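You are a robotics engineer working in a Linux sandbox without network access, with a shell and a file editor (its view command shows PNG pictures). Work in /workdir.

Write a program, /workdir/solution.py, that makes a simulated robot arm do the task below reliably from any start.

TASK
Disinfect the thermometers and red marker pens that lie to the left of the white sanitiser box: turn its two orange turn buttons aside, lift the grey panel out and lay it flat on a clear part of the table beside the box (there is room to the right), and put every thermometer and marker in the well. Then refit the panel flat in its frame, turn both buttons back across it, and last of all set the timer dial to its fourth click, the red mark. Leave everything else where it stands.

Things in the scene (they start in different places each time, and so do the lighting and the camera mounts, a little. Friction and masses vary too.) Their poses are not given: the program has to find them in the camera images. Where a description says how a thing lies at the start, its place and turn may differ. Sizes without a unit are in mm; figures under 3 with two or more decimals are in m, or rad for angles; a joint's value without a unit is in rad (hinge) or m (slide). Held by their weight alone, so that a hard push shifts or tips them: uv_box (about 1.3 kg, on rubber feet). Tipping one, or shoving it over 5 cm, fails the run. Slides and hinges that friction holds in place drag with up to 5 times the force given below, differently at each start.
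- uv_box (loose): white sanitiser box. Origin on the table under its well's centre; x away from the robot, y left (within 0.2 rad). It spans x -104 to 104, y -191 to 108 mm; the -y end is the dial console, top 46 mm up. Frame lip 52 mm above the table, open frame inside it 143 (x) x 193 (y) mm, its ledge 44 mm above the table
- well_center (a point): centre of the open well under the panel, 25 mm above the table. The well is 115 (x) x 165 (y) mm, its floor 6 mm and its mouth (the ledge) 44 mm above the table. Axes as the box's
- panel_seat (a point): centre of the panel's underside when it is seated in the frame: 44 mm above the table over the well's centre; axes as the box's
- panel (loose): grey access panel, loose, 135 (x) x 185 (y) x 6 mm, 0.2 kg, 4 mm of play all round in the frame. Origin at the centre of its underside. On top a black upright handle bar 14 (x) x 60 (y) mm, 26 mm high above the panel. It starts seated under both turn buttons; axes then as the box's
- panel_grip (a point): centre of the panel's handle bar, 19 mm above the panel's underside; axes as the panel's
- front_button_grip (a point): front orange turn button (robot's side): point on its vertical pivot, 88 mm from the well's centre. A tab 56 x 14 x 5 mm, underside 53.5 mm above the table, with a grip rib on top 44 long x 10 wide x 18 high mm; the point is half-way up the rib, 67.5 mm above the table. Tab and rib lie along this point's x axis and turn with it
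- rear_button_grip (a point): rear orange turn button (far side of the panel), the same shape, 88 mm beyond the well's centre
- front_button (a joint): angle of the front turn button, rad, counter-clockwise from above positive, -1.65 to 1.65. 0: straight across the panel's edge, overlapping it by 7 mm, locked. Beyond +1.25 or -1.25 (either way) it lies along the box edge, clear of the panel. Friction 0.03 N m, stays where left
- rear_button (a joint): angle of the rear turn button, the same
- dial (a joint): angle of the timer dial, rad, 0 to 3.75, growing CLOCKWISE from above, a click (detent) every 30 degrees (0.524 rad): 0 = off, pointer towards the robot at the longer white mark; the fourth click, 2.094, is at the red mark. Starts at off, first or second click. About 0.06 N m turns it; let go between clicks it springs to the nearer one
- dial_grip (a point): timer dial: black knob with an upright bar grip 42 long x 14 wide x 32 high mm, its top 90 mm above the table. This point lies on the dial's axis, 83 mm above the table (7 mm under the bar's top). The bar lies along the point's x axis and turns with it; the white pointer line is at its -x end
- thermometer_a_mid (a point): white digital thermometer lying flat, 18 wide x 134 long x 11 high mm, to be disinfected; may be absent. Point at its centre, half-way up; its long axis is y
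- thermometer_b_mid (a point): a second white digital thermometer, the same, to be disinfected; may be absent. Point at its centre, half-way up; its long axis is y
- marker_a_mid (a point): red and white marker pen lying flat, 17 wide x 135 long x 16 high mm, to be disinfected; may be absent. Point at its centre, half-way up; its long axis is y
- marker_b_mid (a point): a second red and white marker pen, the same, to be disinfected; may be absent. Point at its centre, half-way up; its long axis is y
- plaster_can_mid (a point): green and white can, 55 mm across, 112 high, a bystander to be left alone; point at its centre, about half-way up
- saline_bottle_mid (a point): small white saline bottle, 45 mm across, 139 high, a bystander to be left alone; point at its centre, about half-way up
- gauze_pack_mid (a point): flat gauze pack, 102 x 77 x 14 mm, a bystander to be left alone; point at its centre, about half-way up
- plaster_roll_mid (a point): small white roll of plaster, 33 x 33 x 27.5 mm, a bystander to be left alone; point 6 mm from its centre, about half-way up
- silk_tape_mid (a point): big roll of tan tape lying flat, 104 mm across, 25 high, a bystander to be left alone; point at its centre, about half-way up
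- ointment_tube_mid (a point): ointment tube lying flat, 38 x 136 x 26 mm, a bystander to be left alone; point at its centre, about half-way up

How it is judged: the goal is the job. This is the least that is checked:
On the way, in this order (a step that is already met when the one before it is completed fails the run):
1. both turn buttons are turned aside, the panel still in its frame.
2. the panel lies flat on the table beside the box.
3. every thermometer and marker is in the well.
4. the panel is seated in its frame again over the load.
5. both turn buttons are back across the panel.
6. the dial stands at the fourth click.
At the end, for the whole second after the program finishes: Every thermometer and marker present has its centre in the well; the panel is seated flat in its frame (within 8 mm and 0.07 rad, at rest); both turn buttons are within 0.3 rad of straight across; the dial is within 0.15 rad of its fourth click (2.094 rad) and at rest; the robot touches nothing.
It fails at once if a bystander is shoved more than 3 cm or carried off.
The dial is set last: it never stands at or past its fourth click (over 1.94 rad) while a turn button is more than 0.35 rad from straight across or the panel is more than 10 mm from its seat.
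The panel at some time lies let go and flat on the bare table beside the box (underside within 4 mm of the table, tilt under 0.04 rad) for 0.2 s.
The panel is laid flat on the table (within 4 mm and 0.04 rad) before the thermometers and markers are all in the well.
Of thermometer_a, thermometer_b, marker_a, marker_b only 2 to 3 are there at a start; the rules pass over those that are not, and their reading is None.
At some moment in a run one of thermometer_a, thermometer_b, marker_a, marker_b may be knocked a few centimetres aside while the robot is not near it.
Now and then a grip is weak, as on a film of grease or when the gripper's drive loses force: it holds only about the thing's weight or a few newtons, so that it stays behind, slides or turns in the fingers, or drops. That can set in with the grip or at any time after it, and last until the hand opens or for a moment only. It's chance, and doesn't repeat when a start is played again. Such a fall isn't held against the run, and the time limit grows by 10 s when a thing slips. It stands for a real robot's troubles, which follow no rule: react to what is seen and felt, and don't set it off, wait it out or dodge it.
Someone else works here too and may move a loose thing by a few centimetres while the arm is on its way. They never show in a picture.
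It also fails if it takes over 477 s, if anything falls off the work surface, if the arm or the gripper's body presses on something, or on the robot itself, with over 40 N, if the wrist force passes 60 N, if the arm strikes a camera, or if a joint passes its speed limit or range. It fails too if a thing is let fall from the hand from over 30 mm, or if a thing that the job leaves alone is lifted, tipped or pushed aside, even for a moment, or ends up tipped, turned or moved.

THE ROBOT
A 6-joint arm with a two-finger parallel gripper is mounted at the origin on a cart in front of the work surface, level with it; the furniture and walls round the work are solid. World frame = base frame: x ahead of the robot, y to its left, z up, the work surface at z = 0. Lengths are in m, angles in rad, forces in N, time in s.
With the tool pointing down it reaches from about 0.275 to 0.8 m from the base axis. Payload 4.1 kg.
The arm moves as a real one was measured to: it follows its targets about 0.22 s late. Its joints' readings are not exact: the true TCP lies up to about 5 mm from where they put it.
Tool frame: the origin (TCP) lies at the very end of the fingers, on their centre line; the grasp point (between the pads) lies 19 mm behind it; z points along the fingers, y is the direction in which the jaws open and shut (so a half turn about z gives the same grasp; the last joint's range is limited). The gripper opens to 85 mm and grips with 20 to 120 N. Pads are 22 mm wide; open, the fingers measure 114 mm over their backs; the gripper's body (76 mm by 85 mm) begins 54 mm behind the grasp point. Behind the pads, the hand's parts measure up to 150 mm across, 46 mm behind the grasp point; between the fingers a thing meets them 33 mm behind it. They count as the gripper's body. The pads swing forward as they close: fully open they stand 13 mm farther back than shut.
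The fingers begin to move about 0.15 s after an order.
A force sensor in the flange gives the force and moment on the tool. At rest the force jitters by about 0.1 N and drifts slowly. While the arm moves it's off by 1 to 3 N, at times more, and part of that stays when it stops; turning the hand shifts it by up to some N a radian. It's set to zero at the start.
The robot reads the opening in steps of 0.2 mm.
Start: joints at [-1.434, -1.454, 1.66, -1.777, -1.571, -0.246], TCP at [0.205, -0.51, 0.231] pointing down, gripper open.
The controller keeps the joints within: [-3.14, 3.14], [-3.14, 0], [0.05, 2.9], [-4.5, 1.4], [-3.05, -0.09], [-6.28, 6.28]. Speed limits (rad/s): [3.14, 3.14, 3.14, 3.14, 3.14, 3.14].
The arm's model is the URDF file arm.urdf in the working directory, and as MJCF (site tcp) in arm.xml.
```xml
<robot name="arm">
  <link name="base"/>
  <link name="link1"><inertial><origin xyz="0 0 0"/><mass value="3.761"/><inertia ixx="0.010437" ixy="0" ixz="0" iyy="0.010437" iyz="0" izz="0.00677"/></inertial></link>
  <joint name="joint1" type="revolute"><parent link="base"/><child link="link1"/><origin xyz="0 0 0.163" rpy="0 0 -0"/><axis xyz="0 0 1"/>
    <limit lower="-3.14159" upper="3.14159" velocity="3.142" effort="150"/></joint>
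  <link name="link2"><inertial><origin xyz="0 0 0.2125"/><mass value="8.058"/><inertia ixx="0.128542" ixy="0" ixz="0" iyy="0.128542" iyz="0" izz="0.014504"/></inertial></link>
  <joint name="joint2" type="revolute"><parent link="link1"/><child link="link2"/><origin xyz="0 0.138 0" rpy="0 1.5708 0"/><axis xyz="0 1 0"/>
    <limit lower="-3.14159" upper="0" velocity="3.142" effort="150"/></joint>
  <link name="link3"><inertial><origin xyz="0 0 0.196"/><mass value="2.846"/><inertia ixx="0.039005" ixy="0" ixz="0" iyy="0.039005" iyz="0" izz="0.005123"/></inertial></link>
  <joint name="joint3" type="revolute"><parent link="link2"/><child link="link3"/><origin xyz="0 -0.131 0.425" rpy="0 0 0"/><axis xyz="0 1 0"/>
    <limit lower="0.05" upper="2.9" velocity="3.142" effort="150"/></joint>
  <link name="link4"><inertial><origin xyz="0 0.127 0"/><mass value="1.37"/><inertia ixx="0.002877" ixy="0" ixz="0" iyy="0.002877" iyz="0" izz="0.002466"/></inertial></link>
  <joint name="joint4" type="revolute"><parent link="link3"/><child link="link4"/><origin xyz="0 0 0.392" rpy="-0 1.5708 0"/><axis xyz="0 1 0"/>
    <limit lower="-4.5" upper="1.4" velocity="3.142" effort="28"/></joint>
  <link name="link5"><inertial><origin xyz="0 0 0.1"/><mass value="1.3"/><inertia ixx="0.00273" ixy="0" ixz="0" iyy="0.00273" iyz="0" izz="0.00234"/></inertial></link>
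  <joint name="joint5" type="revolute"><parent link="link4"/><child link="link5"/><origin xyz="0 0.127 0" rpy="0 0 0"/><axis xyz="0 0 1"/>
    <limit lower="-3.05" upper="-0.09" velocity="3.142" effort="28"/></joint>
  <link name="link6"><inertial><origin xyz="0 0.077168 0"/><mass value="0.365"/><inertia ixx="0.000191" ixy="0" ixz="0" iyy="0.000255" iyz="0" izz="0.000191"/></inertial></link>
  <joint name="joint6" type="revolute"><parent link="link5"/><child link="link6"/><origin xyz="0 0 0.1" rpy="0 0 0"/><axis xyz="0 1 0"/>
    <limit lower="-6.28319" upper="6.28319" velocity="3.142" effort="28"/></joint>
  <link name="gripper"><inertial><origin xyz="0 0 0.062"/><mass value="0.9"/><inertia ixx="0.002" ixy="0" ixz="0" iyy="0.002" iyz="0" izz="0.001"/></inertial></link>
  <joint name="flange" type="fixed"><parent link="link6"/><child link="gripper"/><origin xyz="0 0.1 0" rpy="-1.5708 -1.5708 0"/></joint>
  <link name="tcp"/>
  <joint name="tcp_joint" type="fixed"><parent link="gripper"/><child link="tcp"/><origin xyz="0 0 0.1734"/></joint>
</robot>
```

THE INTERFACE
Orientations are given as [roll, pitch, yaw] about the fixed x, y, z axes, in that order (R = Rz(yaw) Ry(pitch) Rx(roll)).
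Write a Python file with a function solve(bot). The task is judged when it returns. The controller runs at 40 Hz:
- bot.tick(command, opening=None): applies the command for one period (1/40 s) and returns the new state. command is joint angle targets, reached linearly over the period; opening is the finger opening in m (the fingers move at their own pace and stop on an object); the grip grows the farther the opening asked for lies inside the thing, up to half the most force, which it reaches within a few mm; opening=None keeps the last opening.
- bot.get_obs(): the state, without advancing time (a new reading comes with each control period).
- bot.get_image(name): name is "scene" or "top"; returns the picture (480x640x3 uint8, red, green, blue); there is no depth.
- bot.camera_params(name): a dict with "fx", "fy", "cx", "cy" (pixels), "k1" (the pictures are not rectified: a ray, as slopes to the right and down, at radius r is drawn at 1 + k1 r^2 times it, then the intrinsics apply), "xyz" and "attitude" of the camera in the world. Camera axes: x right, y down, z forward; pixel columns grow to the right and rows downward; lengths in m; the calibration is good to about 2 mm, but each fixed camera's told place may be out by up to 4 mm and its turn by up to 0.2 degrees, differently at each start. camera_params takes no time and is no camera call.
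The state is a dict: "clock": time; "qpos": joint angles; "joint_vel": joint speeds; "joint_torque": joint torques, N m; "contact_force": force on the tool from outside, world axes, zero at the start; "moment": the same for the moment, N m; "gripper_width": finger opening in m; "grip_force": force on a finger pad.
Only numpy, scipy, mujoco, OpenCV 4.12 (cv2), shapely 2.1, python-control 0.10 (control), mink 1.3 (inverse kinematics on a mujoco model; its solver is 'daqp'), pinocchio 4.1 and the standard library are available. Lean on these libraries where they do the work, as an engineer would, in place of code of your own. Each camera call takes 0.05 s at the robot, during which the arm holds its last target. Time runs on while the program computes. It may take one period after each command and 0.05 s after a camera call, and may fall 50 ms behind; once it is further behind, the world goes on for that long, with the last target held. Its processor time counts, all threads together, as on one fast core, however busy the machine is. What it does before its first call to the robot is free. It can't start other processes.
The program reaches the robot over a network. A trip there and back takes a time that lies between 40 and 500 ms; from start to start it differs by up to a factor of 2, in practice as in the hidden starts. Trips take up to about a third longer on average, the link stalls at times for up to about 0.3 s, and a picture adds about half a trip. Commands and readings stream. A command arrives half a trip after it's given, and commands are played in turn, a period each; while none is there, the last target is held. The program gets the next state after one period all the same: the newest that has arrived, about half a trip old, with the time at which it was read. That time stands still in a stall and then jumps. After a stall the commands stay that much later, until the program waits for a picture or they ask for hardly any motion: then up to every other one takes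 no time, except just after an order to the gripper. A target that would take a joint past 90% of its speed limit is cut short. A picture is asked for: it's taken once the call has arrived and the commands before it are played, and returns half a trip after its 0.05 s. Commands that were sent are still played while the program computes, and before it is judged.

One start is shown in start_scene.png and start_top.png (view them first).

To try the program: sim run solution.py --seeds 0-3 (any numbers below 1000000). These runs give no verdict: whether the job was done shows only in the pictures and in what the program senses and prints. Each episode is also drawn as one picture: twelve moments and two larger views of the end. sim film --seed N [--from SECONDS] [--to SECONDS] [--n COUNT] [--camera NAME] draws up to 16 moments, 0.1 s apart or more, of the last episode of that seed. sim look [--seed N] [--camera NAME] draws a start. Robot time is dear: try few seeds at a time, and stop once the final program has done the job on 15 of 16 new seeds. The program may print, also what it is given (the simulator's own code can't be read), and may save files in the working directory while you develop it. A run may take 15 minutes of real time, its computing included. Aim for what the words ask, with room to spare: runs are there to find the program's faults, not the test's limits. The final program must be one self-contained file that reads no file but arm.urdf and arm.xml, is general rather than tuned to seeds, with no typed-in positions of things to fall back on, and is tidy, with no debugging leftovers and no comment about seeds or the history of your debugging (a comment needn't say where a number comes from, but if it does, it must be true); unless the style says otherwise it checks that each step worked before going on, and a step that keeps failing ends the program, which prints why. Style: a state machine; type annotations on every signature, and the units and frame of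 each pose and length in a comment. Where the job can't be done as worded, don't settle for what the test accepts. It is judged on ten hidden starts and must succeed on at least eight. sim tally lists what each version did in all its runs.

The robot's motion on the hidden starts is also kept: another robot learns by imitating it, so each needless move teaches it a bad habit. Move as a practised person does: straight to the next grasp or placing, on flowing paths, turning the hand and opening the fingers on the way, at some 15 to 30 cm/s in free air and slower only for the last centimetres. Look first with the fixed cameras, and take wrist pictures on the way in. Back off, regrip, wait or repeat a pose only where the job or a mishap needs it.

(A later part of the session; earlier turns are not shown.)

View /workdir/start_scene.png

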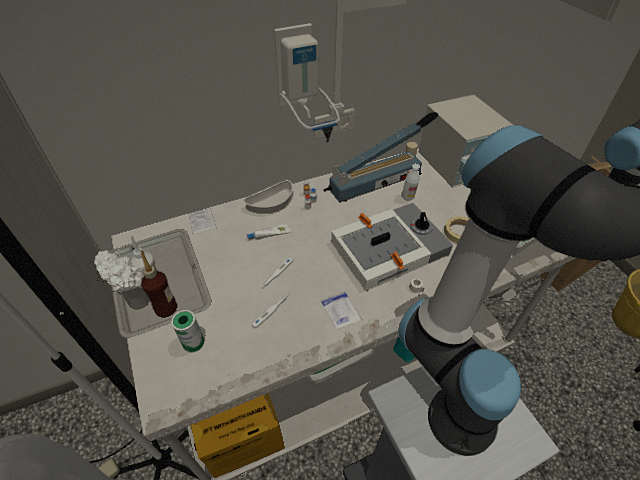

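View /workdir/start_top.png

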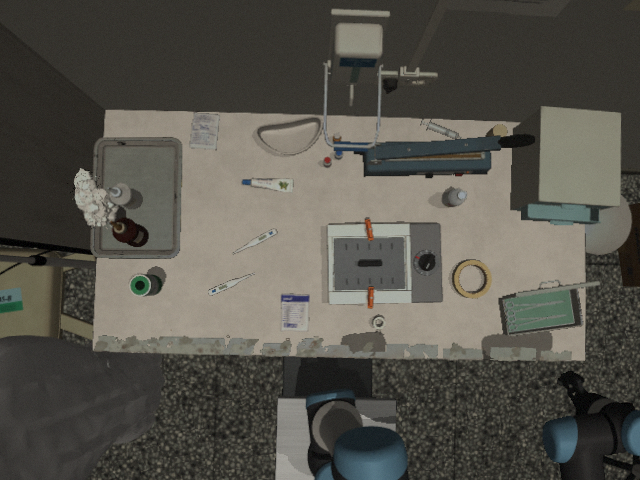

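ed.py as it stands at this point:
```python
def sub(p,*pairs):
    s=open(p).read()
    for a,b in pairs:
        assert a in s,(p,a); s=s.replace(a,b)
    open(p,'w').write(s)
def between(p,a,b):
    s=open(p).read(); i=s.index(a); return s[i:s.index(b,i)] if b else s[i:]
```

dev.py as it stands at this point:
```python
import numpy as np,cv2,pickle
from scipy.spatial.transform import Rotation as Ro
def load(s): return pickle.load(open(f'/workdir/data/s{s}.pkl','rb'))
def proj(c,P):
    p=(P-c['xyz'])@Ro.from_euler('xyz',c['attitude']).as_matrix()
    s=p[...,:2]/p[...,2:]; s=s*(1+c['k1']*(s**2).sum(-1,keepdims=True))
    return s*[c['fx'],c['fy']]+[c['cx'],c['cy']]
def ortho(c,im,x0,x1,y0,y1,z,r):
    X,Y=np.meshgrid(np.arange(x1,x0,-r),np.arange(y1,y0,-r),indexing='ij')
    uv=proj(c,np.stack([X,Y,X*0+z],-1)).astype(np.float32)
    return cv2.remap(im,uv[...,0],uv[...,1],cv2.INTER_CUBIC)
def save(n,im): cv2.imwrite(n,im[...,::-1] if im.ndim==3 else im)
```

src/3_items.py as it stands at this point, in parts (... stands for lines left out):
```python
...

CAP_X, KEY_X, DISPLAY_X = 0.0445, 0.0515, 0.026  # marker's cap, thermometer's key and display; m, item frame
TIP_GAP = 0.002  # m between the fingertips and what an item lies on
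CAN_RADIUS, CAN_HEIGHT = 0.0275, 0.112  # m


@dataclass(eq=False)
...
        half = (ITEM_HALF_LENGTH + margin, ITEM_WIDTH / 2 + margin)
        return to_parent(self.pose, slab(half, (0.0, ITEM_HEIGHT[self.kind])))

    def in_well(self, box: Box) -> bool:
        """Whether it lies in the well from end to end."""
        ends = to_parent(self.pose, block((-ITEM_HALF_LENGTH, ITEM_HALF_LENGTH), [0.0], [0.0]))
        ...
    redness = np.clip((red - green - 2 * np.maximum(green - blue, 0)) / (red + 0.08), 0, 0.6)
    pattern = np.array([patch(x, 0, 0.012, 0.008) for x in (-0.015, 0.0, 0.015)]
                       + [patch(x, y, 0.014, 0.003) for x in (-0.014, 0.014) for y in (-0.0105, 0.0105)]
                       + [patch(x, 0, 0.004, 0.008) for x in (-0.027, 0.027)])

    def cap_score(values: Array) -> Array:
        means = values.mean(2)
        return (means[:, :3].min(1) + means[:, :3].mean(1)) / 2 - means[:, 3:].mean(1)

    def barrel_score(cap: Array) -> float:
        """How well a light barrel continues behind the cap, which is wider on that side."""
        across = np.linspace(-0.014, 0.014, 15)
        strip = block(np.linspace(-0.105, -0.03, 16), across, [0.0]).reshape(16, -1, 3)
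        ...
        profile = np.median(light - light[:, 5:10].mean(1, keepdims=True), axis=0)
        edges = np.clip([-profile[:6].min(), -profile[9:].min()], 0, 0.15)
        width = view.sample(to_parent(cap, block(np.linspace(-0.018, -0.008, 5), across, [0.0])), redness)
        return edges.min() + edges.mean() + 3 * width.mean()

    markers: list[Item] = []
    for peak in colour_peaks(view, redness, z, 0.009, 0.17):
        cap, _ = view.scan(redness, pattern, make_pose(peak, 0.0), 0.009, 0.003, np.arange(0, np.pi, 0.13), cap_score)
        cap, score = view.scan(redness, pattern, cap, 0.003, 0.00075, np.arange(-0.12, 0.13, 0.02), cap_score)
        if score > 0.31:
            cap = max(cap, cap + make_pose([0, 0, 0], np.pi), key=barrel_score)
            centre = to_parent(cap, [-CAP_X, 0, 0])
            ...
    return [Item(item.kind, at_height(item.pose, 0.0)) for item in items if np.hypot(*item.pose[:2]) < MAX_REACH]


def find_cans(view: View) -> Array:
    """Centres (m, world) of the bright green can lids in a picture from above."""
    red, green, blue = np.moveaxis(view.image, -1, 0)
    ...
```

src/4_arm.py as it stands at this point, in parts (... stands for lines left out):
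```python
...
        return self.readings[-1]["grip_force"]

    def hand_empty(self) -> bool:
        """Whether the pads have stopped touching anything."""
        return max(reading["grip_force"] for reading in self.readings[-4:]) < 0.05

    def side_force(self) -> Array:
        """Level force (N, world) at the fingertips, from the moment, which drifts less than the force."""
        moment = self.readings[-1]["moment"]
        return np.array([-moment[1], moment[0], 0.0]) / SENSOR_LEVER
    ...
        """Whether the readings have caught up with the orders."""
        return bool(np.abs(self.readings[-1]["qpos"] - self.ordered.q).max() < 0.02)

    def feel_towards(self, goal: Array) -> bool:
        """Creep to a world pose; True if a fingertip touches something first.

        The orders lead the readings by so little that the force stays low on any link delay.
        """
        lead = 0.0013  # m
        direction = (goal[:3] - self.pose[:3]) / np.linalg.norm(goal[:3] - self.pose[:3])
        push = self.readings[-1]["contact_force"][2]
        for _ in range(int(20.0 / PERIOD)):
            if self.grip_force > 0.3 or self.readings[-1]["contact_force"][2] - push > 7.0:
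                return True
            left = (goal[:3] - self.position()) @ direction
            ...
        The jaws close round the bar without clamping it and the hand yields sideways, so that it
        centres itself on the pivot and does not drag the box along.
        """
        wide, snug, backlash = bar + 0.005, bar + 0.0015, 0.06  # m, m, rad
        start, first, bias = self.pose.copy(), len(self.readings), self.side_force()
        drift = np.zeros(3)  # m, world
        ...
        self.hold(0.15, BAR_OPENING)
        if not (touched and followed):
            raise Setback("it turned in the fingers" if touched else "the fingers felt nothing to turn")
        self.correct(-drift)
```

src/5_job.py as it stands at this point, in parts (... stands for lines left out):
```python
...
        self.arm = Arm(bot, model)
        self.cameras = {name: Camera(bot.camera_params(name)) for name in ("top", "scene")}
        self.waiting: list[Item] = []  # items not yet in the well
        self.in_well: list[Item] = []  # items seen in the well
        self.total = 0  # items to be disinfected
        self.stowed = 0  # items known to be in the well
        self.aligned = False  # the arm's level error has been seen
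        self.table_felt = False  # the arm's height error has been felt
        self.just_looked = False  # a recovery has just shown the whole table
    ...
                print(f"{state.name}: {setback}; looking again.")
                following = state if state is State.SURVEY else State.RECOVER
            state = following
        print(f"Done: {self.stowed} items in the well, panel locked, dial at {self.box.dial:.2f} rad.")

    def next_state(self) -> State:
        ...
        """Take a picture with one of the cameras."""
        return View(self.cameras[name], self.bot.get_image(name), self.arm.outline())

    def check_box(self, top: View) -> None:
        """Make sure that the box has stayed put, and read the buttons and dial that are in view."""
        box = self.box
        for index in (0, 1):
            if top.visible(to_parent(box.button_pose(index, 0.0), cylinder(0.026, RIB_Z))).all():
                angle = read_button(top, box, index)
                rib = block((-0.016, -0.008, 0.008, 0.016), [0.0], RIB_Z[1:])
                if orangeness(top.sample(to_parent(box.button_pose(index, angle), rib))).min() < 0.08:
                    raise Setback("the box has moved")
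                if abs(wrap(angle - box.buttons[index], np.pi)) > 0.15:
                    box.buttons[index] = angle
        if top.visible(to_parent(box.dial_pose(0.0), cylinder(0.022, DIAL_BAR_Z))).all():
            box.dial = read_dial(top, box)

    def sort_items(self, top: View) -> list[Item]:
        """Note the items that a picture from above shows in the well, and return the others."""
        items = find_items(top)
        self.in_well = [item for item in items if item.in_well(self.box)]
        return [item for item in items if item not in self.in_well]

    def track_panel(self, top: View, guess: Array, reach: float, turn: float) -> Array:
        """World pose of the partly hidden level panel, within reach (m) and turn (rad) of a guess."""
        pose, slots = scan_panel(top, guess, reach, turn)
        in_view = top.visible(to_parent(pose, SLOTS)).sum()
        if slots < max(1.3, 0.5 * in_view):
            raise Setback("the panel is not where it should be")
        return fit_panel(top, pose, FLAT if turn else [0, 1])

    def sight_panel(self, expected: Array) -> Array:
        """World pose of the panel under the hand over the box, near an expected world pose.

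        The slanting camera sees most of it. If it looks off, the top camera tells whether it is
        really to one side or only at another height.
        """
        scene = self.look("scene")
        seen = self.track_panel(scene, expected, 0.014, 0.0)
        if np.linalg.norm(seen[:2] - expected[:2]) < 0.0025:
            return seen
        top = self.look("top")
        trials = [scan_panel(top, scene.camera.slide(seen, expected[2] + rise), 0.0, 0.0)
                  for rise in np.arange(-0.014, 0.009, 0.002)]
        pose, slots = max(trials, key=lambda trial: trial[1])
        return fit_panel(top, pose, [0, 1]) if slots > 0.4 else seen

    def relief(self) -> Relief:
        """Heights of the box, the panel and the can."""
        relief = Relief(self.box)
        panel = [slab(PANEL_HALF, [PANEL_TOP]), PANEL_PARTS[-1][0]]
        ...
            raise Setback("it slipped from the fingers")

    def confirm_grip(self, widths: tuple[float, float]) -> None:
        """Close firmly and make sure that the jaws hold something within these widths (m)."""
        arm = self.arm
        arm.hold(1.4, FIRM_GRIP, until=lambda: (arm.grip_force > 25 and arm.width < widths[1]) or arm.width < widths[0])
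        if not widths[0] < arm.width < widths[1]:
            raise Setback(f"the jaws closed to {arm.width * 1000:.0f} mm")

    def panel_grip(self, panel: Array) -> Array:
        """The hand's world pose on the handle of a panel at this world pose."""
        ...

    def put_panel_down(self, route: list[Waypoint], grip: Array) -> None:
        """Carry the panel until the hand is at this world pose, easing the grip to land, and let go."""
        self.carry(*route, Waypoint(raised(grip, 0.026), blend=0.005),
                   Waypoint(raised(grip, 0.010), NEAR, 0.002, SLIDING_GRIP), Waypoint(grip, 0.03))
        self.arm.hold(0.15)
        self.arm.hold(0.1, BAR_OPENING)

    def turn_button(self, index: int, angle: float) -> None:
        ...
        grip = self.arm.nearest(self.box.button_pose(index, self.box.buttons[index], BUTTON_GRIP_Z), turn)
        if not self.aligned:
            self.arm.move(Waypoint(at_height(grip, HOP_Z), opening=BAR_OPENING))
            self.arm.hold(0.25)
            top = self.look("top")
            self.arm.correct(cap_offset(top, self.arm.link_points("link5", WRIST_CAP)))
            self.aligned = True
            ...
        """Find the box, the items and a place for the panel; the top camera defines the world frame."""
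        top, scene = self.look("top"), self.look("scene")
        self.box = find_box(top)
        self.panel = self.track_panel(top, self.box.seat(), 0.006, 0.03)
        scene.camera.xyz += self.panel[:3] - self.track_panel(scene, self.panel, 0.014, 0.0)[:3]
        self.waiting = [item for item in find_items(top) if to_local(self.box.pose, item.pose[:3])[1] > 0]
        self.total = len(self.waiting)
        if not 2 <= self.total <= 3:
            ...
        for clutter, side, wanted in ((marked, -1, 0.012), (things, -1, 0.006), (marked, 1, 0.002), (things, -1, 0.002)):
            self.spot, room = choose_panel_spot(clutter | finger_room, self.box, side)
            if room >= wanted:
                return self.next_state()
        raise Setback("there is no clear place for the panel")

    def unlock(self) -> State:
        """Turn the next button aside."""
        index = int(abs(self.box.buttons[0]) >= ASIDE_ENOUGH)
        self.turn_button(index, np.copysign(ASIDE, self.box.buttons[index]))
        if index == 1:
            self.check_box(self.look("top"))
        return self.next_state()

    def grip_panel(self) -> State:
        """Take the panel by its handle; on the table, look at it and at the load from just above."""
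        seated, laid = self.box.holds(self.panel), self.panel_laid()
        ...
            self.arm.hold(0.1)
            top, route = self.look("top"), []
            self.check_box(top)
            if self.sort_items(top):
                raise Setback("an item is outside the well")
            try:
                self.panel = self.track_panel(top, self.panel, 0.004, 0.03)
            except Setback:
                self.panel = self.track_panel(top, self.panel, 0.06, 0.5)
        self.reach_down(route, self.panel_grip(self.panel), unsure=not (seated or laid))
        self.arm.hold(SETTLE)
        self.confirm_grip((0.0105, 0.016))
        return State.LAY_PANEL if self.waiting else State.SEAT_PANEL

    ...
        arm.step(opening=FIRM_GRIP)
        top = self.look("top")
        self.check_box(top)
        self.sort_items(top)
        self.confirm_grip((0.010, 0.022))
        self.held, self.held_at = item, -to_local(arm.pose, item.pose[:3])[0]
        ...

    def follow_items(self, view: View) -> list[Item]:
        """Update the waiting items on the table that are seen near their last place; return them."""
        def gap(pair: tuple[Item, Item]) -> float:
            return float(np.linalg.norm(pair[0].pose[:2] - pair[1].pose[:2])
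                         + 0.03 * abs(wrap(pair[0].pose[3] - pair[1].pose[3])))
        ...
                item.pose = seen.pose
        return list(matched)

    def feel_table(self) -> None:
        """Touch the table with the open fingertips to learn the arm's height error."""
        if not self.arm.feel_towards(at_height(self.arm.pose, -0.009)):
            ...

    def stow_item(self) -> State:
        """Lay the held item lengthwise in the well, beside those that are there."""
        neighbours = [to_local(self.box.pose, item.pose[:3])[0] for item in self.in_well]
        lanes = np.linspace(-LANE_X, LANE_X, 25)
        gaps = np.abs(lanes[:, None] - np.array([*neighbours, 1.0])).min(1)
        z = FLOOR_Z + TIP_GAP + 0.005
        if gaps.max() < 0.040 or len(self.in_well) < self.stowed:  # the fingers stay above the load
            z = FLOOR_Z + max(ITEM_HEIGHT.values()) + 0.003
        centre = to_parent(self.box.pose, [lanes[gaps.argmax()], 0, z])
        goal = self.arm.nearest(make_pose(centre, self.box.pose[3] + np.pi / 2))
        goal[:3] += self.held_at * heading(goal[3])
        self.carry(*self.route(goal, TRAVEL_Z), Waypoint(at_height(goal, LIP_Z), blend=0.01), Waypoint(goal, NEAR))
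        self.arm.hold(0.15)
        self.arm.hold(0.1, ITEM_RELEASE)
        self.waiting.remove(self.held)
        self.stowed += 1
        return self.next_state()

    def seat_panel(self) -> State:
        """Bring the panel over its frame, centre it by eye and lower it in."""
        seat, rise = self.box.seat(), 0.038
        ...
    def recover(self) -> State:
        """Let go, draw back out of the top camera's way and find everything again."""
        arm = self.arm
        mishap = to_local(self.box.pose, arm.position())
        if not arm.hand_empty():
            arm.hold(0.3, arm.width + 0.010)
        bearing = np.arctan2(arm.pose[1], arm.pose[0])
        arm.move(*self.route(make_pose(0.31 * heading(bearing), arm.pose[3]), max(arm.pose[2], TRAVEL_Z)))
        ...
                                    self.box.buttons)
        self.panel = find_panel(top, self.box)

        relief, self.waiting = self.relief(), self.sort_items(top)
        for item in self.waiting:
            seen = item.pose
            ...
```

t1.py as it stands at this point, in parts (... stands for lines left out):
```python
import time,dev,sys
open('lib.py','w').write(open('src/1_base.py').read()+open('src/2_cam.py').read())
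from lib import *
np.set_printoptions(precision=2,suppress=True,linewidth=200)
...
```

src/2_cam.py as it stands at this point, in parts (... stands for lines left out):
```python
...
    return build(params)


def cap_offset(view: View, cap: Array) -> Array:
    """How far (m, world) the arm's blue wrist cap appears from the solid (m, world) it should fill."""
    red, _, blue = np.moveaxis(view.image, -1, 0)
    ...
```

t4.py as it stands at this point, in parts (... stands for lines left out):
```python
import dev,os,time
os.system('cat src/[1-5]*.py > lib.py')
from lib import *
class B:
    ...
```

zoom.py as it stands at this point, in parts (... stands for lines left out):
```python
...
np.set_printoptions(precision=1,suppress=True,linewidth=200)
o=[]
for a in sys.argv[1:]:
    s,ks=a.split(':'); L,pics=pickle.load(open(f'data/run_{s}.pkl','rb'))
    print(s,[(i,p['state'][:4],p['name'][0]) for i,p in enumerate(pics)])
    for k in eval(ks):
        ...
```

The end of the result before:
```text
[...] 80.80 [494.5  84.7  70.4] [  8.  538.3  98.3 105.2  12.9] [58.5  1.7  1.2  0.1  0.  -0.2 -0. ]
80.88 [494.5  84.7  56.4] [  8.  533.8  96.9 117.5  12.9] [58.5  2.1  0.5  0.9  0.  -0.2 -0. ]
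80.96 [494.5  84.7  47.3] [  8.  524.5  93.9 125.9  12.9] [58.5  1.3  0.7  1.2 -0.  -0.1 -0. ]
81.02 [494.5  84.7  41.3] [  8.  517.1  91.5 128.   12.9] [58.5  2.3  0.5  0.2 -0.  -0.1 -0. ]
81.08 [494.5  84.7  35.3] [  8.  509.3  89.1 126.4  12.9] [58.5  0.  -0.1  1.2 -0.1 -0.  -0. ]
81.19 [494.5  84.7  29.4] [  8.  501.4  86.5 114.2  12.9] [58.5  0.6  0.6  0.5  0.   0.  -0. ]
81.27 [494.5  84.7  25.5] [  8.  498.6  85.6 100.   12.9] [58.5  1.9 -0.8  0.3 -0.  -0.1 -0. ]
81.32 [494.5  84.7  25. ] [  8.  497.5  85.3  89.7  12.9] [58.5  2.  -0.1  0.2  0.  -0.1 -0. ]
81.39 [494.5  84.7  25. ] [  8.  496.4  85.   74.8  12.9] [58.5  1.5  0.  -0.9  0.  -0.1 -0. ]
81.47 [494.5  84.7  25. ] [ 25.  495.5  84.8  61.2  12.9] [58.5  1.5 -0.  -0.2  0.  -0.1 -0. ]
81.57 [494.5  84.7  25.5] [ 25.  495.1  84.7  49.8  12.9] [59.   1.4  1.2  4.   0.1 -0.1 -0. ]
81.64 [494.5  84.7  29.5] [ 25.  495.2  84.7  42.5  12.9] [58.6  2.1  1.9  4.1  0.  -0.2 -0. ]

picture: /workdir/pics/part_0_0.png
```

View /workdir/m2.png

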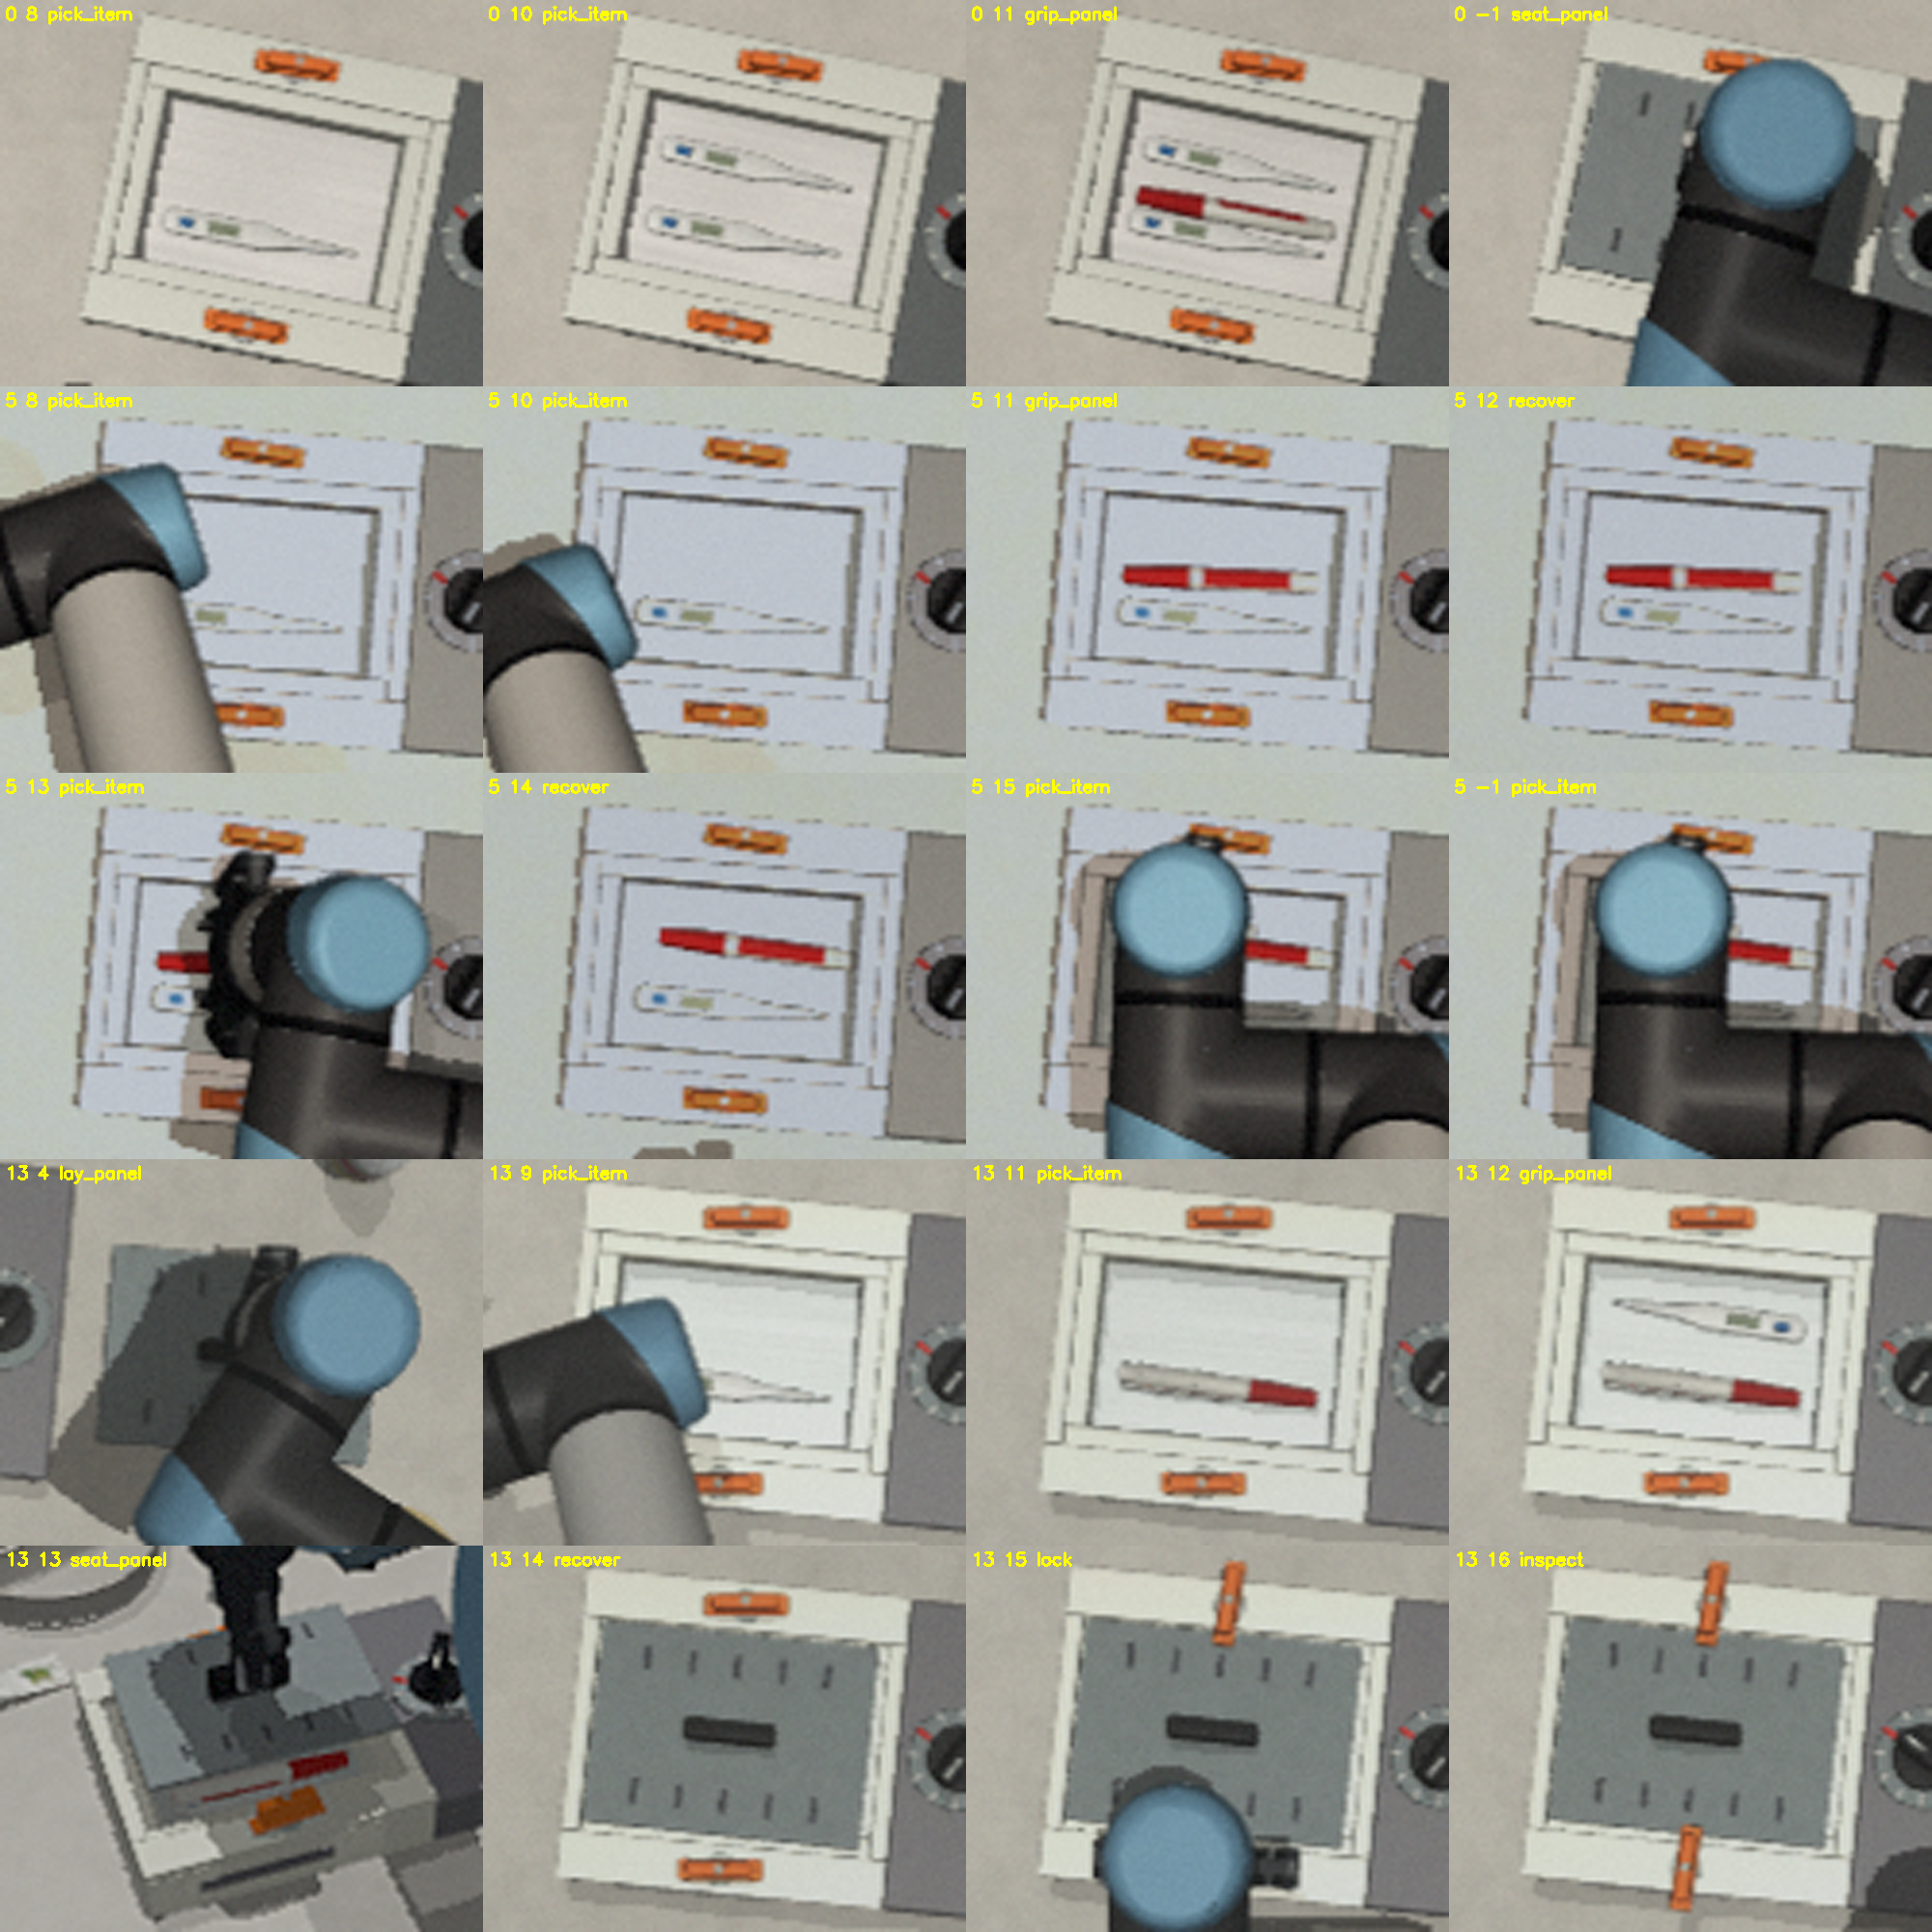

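```bash
cd /workdir; python3 - <<'E'
from ed import *
p='src/3_items.py'
sub(p,('patch(x, 0, 0.004, 0.008) for x in (-0.027, 0.027)','patch(x, 0, 0.002, 0.008) for x in (-0.0265, 0.0265)'),
('/ 2 - means[:, 3:].mean(1)','/ 2 - 0.5 * means[:, 3:7].mean(1) - 0.7 * means[:, 7:].max(1)'),
('How well a light barrel continues behind the cap, which is wider on that side.','How well a barrel, light or with its red label up, continues from the cap\'s wider end.'),
('+ 3 * width.mean()','+ 3 * width.mean() + 3 * view.sample(to_parent(cap, strip), redness).mean()'),
('0.009, 0.003, np.arange(0, np.pi, 0.13)','0.012, 0.003, np.arange(0, np.pi, 0.13)'),('score > 0.31','score > 0.28'),
('''        if score > 0.28:''','''        DBG.append(score)
        if score > 0.28:'''),('CAN_RADIUS, CAN_HEIGHT =','DBG=[]\nCAN_RADIUS, CAN_HEIGHT ='))
p='src/4_arm.py'
sub(p,(between(p,'        """Whether the pads have stopped','\n    def side_force'),'''        """Whether the jaws have closed as ordered with nothing between them."""
        return self.width < self.opening + 0.001 and max(reading["grip_force"] for reading in self.readings[-3:]) < 0.3
'''),('''    def feel_towards(self, goal: Array) -> bool:
        """Creep to a world pose; True if a fingertip touches something first.''','''    def come_to_rest(self) -> None:
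        """Wait until the arm is so nearly there that a picture asked for now shows it at rest."""
        self.hold(2.0, until=lambda: np.linalg.norm(self.position() - self.pose[:3]) < 0.002)

    def feel_towards(self, goal: Array) -> bool:
        """Creep to a world pose; True if the fingers or their load touch something first.'''),
('''        push = self.readings[-1]["contact_force"][2]
''','''        push, empty = self.readings[-1]["contact_force"][2], self.grip_force < 0.3
'''),('if self.grip_force > 0.3 or','if (empty and self.grip_force > 0.3) or'),
('bar + 0.005, bar + 0.0015','bar + 0.004, bar + 0.0015'),('self.correct(-drift)','self.correct(-0.6 * drift)  # the rest is taken for play in the jaws'))
p='src/5_job.py'
sub(p,(between(p,'    def check_box','    def relief'),'''    def check_box(self, top: View) -> None:
        """Make sure that the box has stayed put, and measure again as much of it as is in view."""
        box, in_view = self.box, 0
        for index in (0, 1):
            if top.visible(to_parent(box.button_pose(index, box.buttons[index]), BUTTON_PARTS[0][0])).all():
                in_view += 1
                angle = read_button(top, box, index)
                rib = block((-0.016, -0.008, 0.008, 0.016), (-0.003, 0.003), RIB_Z[1:]).reshape(4, 2, 3)
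                if orangeness(top.sample(to_parent(box.button_pose(index, angle), rib))).max(1).min() < 0.08:
                    raise Setback("the box has moved")
                if abs(wrap(angle - box.buttons[index], np.pi)) > 0.25:
                    box.buttons[index] = angle
        if top.visible(to_parent(box.dial_pose(0.0), cylinder(0.022, DIAL_BAR_Z))).all():
            in_view += 1
        if in_view == 3:
            self.box, _ = fit_box(top, Box(box.pose, box.buttons, read_dial(top, box)))

    def look_in_well(self, top: View) -> list[Item]:
        """Update the load from a picture from above, and return the items seen outside the well."""
        items = find_items(top)
        inside = [item for item in items if item.in_well(self.box)]
        pairs = pair_items(self.load, inside, 1.0)
        for item, seen in pairs.items():
            item.pose = seen.pose
        self.load_seen = list(pairs)
        return [item for item in items if item not in pairs.values()]

    def sight_panel(self, expected: Array) -> Array | None:
        """World pose of the panel under the hand over the box, if it is near an expected world pose.

        The slanting camera sees most of it. If it looks off, the top camera tells whether it is
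        really to one side or only at another height.
        """
        scene = self.look("scene")
        seen = track_panel(scene, expected, 0.014, 0.0)
        if seen is not None and np.linalg.norm(seen[:2] - expected[:2]) < 0.003:
            return seen
        top = self.look("top")
        if seen is None:
            return track_panel(top, expected, 0.008, 0.0)
        trials = [scan_panel(top, scene.camera.slide(seen, expected[2] + rise), 0.0, 0.0)
                  for rise in np.arange(-0.014, 0.009, 0.001)]
        pose, slots = max(trials, key=lambda trial: trial[1])
        return fit_panel(top, pose, [0, 1]) if slots > 0.4 else None

'''),
('''        self.in_well: list[Item] = []  # items seen in the well
''','''        self.load: list[Item] = []  # items in the well
        self.load_seen: list[Item] = []  # those of them that the latest picture showed
'''),('        self.stowed = 0  # items known to be in the well\n',''),('{self.stowed}','{len(self.load)}'),
('''            self.arm.hold(0.25)
''','''            self.arm.come_to_rest()
'''),
(between(p,'        self.panel = self.track_panel(top, self.box.seat(), 0.006','        self.waiting = [item for item in find_items(top) if to_l'),'''        self.panel = expect_panel(top, self.box.seat(), 0.006, 0.03)
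        scene.camera.xyz += self.panel[:3] - expect_panel(scene, self.panel, 0.014, 0.0)[:3]
'''),
(between(p,'            if self.sort_items(top):','        self.reach_down(route, self.panel_grip'),'''            if self.look_in_well(top):
                raise Setback("an item is outside the well")
            unmoved = track_panel(top, self.panel, 0.004, 0.03)
            self.panel = expect_panel(top, self.panel, 0.06, 0.5) if unmoved is None else unmoved
'''),
('self.panel = self.track_panel(','self.panel = expect_panel('),('        self.sort_items(top)\n','        self.look_in_well(top)\n'),
(between(p,'        def gap(pair','    def feel_table'),'''        pairs = pair_items([item for item in self.waiting if on_table(item.pose)], find_items(view), 0.09)
        for item, seen in pairs.items():
            if item.distance(seen) > 0.007:
                item.pose = seen.pose
        return list(pairs)

'''),
('for item in self.in_well]','for item in self.load]'),
('len(self.in_well) < self.stowed:','len(self.load_seen) < len(self.load):'),('max(ITEM_HEIGHT.values())','max(ITEM_HEIGHT[item.kind] for item in self.load)'),
('z = FLOOR_Z + TIP_GAP + 0.005','z = FLOOR_Z + TIP_GAP + 0.004'),
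('''        self.waiting.remove(self.held)
        self.stowed += 1
''','''        self.waiting.remove(self.held)
        self.load.append(Item(self.held.kind, make_pose(centre, goal[3])))
'''),
(between(p,'        self.arm.hold(0.15)\n        grip[:2] +=','        return self.next_state()\n\n    def lock'),'''        self.arm.come_to_rest()
        seen = self.sight_panel(raised(seat, rise))
        self.arm.step()
        if self.arm.hand_empty():
            raise Setback("it slipped from the fingers")
        if seen is not None:
            grip[:2] += seat[:2] - seen[:2]
        caught = False
        if seen is None or np.linalg.norm(seen[:3] - raised(seat, rise)[:3]) > 0.005:  # pass the lip by feel
            self.carry(Waypoint(raised(grip, 0.022), NEAR))
            caught = self.arm.feel_towards(raised(grip, 0.004))
        self.put_panel_down([], self.arm.pose if caught else grip)
        seen = self.sight_panel(seat)
        if caught or seen is None or not self.box.holds(seen):
            raise Setback("the panel is not seen in its frame")
        self.panel = at_height(seen, seat[2])
'''),
('''        self.carry(*route, Waypoint(raised(grip, 0.026), blend=0.005),
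                   Waypoint(raised(grip, 0.010), NEAR, 0.002, SLIDING_GRIP), Waypoint(grip, 0.03))
        self.arm.hold(0.15)''','''        landing = [Waypoint(raised(grip, 0.026), blend=0.005), Waypoint(raised(grip, 0.010), NEAR, 0.002, SLIDING_GRIP)]
        landing = [waypoint for waypoint in landing if route or waypoint.pose[2] < self.arm.pose[2]]
        self.carry(*route, *landing, Waypoint(grip, 0.03, opening=SLIDING_GRIP))
        self.arm.hold(SETTLE)'''),
('''        self.arm.hold(0.15)
        self.arm.hold(0.1, ITEM''','''        self.arm.hold(SETTLE)
        self.arm.hold(0.1, ITEM'''),
('''        arm.hold(1.4, FIRM_GRIP, until=lambda: (arm.grip_force > 25 and arm.width < widths[1]) or arm.width < widths[0])
        if not widths[0] < arm.width < widths[1]:
            raise Setback(f"the jaws closed to {arm.width * 1000:.0f} mm")
''','''        for _ in range(3):
            arm.hold(1.5, FIRM_GRIP, until=lambda: arm.grip_force > 25 or arm.hand_empty())
            if not widths[0] < arm.width < widths[1]:
                raise Setback(f"the jaws closed to {arm.width * 1000:.0f} mm")
            if arm.grip_force > 25:
                return
            arm.hold(1.5, ITEM_RELEASE, until=lambda: arm.width > ITEM_RELEASE - 0.002)
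        raise Setback("the grip stays weak")
'''),('''make sure that the jaws hold something within these widths (m)."""''','''make sure of a thing within these widths (m); a weak grip is taken again."""'''),
('        if not arm.hand_empty():\n            arm.hold(0.3','        if arm.grip_force > 0.3:\n            arm.hold(0.3'),
(between(p,'        relief, self.waiting = self.relief()','        return self.next_state()\n\n\ndef solve'),'''        relief, others = self.relief(), self.look_in_well(top)
        self.waiting = [item for item in others if not item.in_well(self.box)]
        for item in self.waiting:
            seen = item.pose
            for _ in range(2):
                item.pose = relief.rest_pose(top.camera.slide(seen, item.pose[2]), (ITEM_HALF_LENGTH - 0.003, 0.0))
        unseen = [item for item in self.load if item not in self.load_seen]
        self.load_seen += [item for item in others if item not in self.waiting]
        self.load = (self.load_seen + unseen)[:max(self.total - len(self.waiting), 0)]
        if len(self.load) + len(self.waiting) < self.total:
            stray = find_stray(top, self.box, self.marked)
            if stray is not None:
                self.waiting.append(stray)
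            elif np.all(np.abs(to_local(self.box.pose, mishap)[:2]) < WELL_HALF):
                self.load.append(Item("thermometer", make_pose(mishap, self.box.pose[3] + np.pi / 2), face_up=False))
            else:
                raise Setback("an item cannot be found")
'''),('mishap = to_local(self.box.pose, arm.position())','mishap = arm.position()  # m, world'),
('and return the items seen outside the well.','and return the other items in it.'))
sub('src/3_items.py',('''    def in_well(self''','''    def distance(self, other: Item) -> float:
        """How far (m) its place is from another's, counting a turn as well."""
        return float(np.linalg.norm(self.pose[:2] - other.pose[:2]) + 0.03 * abs(wrap(self.pose[3] - other.pose[3])))

    def in_well(self'''),('''def find_cans''','''def pair_items(known: Sequence[Item], seen: Sequence[Item], within: float) -> dict[Item, Item]:
    """Match known items to sightings of their kind within a distance (m), the closest first."""
    pairs: dict[Item, Item] = {}
    for item, sighting in sorted(product(known, seen), key=lambda pair: pair[0].distance(pair[1])):
        free = item not in pairs and sighting not in pairs.values()
        if free and item.kind == sighting.kind and item.distance(sighting) < within:
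            pairs[item] = sighting
    return pairs


def find_cans'''))
sub('src/2_cam.py',('def cap_offset','''def track_panel(view: View, guess: Array, reach: float, turn: float) -> Array | None:
    """World pose of the level, maybe partly hidden panel if it is within reach (m) and turn (rad) of a guess."""
    pose, slots = scan_panel(view, guess, reach, turn)
    if slots < max(1.3, 0.5 * view.visible(to_parent(pose, SLOTS)).sum()):
        return None
    return fit_panel(view, pose, FLAT if turn else [0, 1])


def expect_panel(view: View, guess: Array, reach: float, turn: float) -> Array:
    """As track_panel (world poses, m, rad), but it is a setback if the panel is not there."""
    pose = track_panel(view, guess, reach, turn)
    if pose is None:
        raise Setback("the panel is not where it should be")
    return pose


def cap_offset'''))
E
cat > t5.py <<'E'
import dev,os,pickle,sys
os.system('cat src/[1-5]*.py > lib.py')
from lib import *
import lib
np.set_printoptions(precision=2,suppress=True,linewidth=220)
for s in sys.argv[1:]:
    L,pics=pickle.load(open(f'data/run_{s}.pkl','rb'));b0=None
    for k,p in enumerate(pics):
        v=View(Camera(p['cam']),p['im'],p['outline']); e=''
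        if p['name']=='top':
            if b0 is None:b0=find_box(v)
            if v.visible(to_parent(b0.pose,[[-.088,.03,.06],[.088,.03,.06],[0,-.15,.06]])).all():
                b=find_box(v); e=f'box {(b.pose-b0.pose)[FLAT]*1e3} {b.buttons} {b.dial:.2f}'
        if p['state'] in('lay_panel','seat_panel'):
            g=make_pose(p['pose'][:3]-[0,0,.017],p['pose'][3]+np.pi/2); q,n=scan_panel(v,g,.014,0)
            light=v.without_arm(np.log(cv2.GaussianBlur(v.image.mean(-1),(0,0),.5)+.05))
            l=v.sample(to_parent(q,np.array([sl+block([0],[-.007,0,.007],[0]) for sl in SLOTS]+[block([-.024,0,.024], [y], [.016]) for y in (-0.02, 0.02, -0.048, 0.048)])),light)
            e+=f' PANEL {(q-g)[:2]*1e3} {(fit_panel(v,q,[0,1])-g)[:2]*1e3} {n:.1f}/{v.visible(to_parent(q,SLOTS)).sum()} {np.minimum(l[:,0],l[:,2])-l[:,1]}'
        lib.DBG=[];it=find_items(v)
        print(s,k,p['state'][:4],p['name'][0],''.join(i.kind[0].upper() if i.in_well(b0) else i.kind[0] for i in it),np.array([d for d in lib.DBG if d>.15]),e)
E
python3 t5.py 2 0 5 13
```

```text
2 0 surv t mmt [0.54 0.53] box [0. 0. 0.] [0.18 0.2 ] 0.56
2 1 surv s mmt [0.46 0.48 0.17 0.22 0.32] 
2 2 unlo t mmt [0.55 0.54 0.15] 
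2 3 unlo t mmt [0.54 0.54] 
2 4 lay_ t mmt [0.55 0.53] box [ 0.61 -0.11 -1.34] [-1.56  1.48] 0.54 PANEL [ 4. -2.] [ 2.82 -1.79] 2.0/3 [ 0.31  0.3    nan   nan   nan   nan   nan   nan   nan   nan   nan   nan -0.     nan]
2 5 pick s mtt [0.47 0.15] 
2 6 pick t mt [0.54 0.2 ] box [ 0.61 -0.11 -1.36] [-1.56  1.49] 0.54
2 7 pick s mt [0.48 0.18] 
2 8 pick t Mm [0.55 0.16 0.43] box [ 0.7  -0.14 -2.56] [1.56 1.49] 0.55
2 9 pick s t [0.22 0.18 0.15 0.16] 
2 10 pick t MMt [0.55 0.55] box [ 0.59 -0.14 -1.34] [-1.56  1.49] 0.55
2 11 grip t MMT [0.55 0.55 0.15] box [ 0.61 -0.14 -1.48] [-1.56  1.49] 0.55
2 12 seat t  []  PANEL [4. 0.] [ 4.8 -0.3] 2.0/3 [ 0.38   nan   nan   nan   nan  0.33   nan   nan   nan   nan   nan   nan -0.     nan]
2 13 seat t  []  PANEL [8. 2.] [4.05 1.1 ] 2.5/3 [0.19 0.17  nan  nan  nan 0.32  nan  nan  nan  nan  nan  nan 0.01  nan]
2 14 lock t  [0.16] 
2 15 insp t  [] box [ 0.38 -0.06  1.43] [0.   0.08] 2.05
0 0 surv t mtt [0.53] box [0. 0. 0.] [ 0.16 -0.18] 0.52
0 1 surv s mtt [0.47 0.21] 
0 2 unlo t mtt [0.54] 
0 3 unlo t mtt [0.53 0.15] 
0 4 lay_ t mtt [0.53] box [ 0.55 -0.14 -0.24] [-1.57 -1.5 ] 0.52 PANEL [ 0. -2.] [-0.5  -1.87] 3.0/4 [ 0.34  0.37   nan   nan   nan  0.35   nan   nan   nan   nan   nan   nan -0.01   nan]
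0 5 pick s mtt [0.47] 
0 6 pick t m [0.53] box [ 0.55 -0.14 -0.5 ] [-1.57 -1.5 ] 0.52
0 7 pick s mtT [0.47] 
0 8 pick t mT [0.53] box [ 0.54 -0.14 -0.18] [ 1.58 -1.52] 0.52
0 9 pick s m [0.49] 
0 10 pick t TT [] box [ 0.54 -0.13 -0.24] [-1.57  1.62] 0.52
0 11 grip t MTT [0.54] box [ 0.57 -0.14 -0.52] [-1.57 -1.5 ] 0.52
0 12 seat s M [0.34]  PANEL [ 8. -6.] [ 7.63 -6.4 ] 4.5/6 [ 0.23  0.23   nan   nan   nan  0.29  0.23 -0.17  0.22   nan   nan   nan -0.     nan]
0 13 seat t  []  PANEL [0. 2.] [1.29 1.74] 2.0/2 [ 0.35   nan   nan   nan   nan  0.32   nan   nan   nan   nan   nan   nan -0.03   nan]
5 0 surv t mtt [0.55 0.16] box [0. 0. 0.] [-0.02  0.2 ] 0.50
5 1 surv s mtt [0.26 0.49 0.15 0.23] 
5 2 unlo t mtt [0.56 0.17] 
5 3 unlo t mtt [0.55] 
5 4 lay_ t mtt [0.55 0.17] box [  0.63   3.06 -11.31] [-1.57  1.49] 0.53 PANEL [0. 2.] [0.12 1.26] 3.0/4 [ nan  nan  nan 0.31 0.29  nan  nan  nan  nan 0.3   nan  nan  nan 0.01]
5 5 pick s mtt [0.23 0.49 0.19 0.15] 
5 6 pick t m [0.55 0.15] 
5 7 pick s mTt [0.47 0.18] 
5 8 pick t  [0.18] 
5 9 pick s mT [0.23 0.48 0.17] 
5 10 pick t T [0.19] box [  0.59   3.06 -11.06] [-1.57  1.49] 0.53
5 11 grip t MT [0.23 0.55 0.17] box [  0.63   3.06 -11.37] [-1.57  1.49] 0.53
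5 12 reco t MT [0.23 0.54 0.16] box [  0.63   3.09 -11.09] [-1.57  1.49] 0.53
5 13 pick t T [0.16] 
5 14 reco t MT [0.24 0.53 0.17] box [  0.65   3.04 -11.47] [-1.57  1.5 ] 0.53
5 15 pick t m [0.51 0.17] 
13 0 surv t mtt [0.5] box [0. 0. 0.] [-0.07 -0.07] 0.57
13 1 surv s mtt [0.17 0.52 0.16 0.25 0.3 ] 
13 2 unlo t mtt [0.51] 
13 3 unlo t mtt [0.5] 
13 4 lay_ t mtt [0.5] box [  2.11   2.32 -16.85] [-1.48 -1.44] 0.57 PANEL [4. 0.] [ 3.75 -0.29] 1.5/3 [  nan   nan   nan   nan  0.18   nan   nan   nan  0.18 -0.11   nan   nan   nan  0.01]
13 5 reco t mtt [0.5] box [  2.1    2.31 -16.55] [-1.48 -1.44] 0.56
13 6 pick s mttt [0.42 0.19] 
13 7 pick t m [0.3] 
13 8 pick s mttT [0.51 0.17 0.17 0.16] 
13 9 pick t t [] 
13 10 pick s t [0.15 0.17 0.24 0.27] 
13 11 pick t M [0.49] box [  2.11   2.33 -16.7 ] [-1.48 -1.44] 0.56
13 12 grip t MT [0.49] box [  2.1    2.31 -16.9 ] [-1.48 -1.44] 0.57
13 13 seat s M [0.47 0.2 ]  PANEL [ 8. -4.] [ 7.73 -5.29] 2.9/7 [ 0.08  0.25  0.3   0.28 -0.08   nan   nan   nan  0.29 -0.08   nan   nan   nan  0.01]
13 14 reco t  [] box [  2.09   2.29 -16.52] [-1.48 -1.44] 0.57
13 15 lock t  [] 
13 16 insp t  [] box [  3.34   2.23 -19.53] [-0.03 -0.06] 2.13
```

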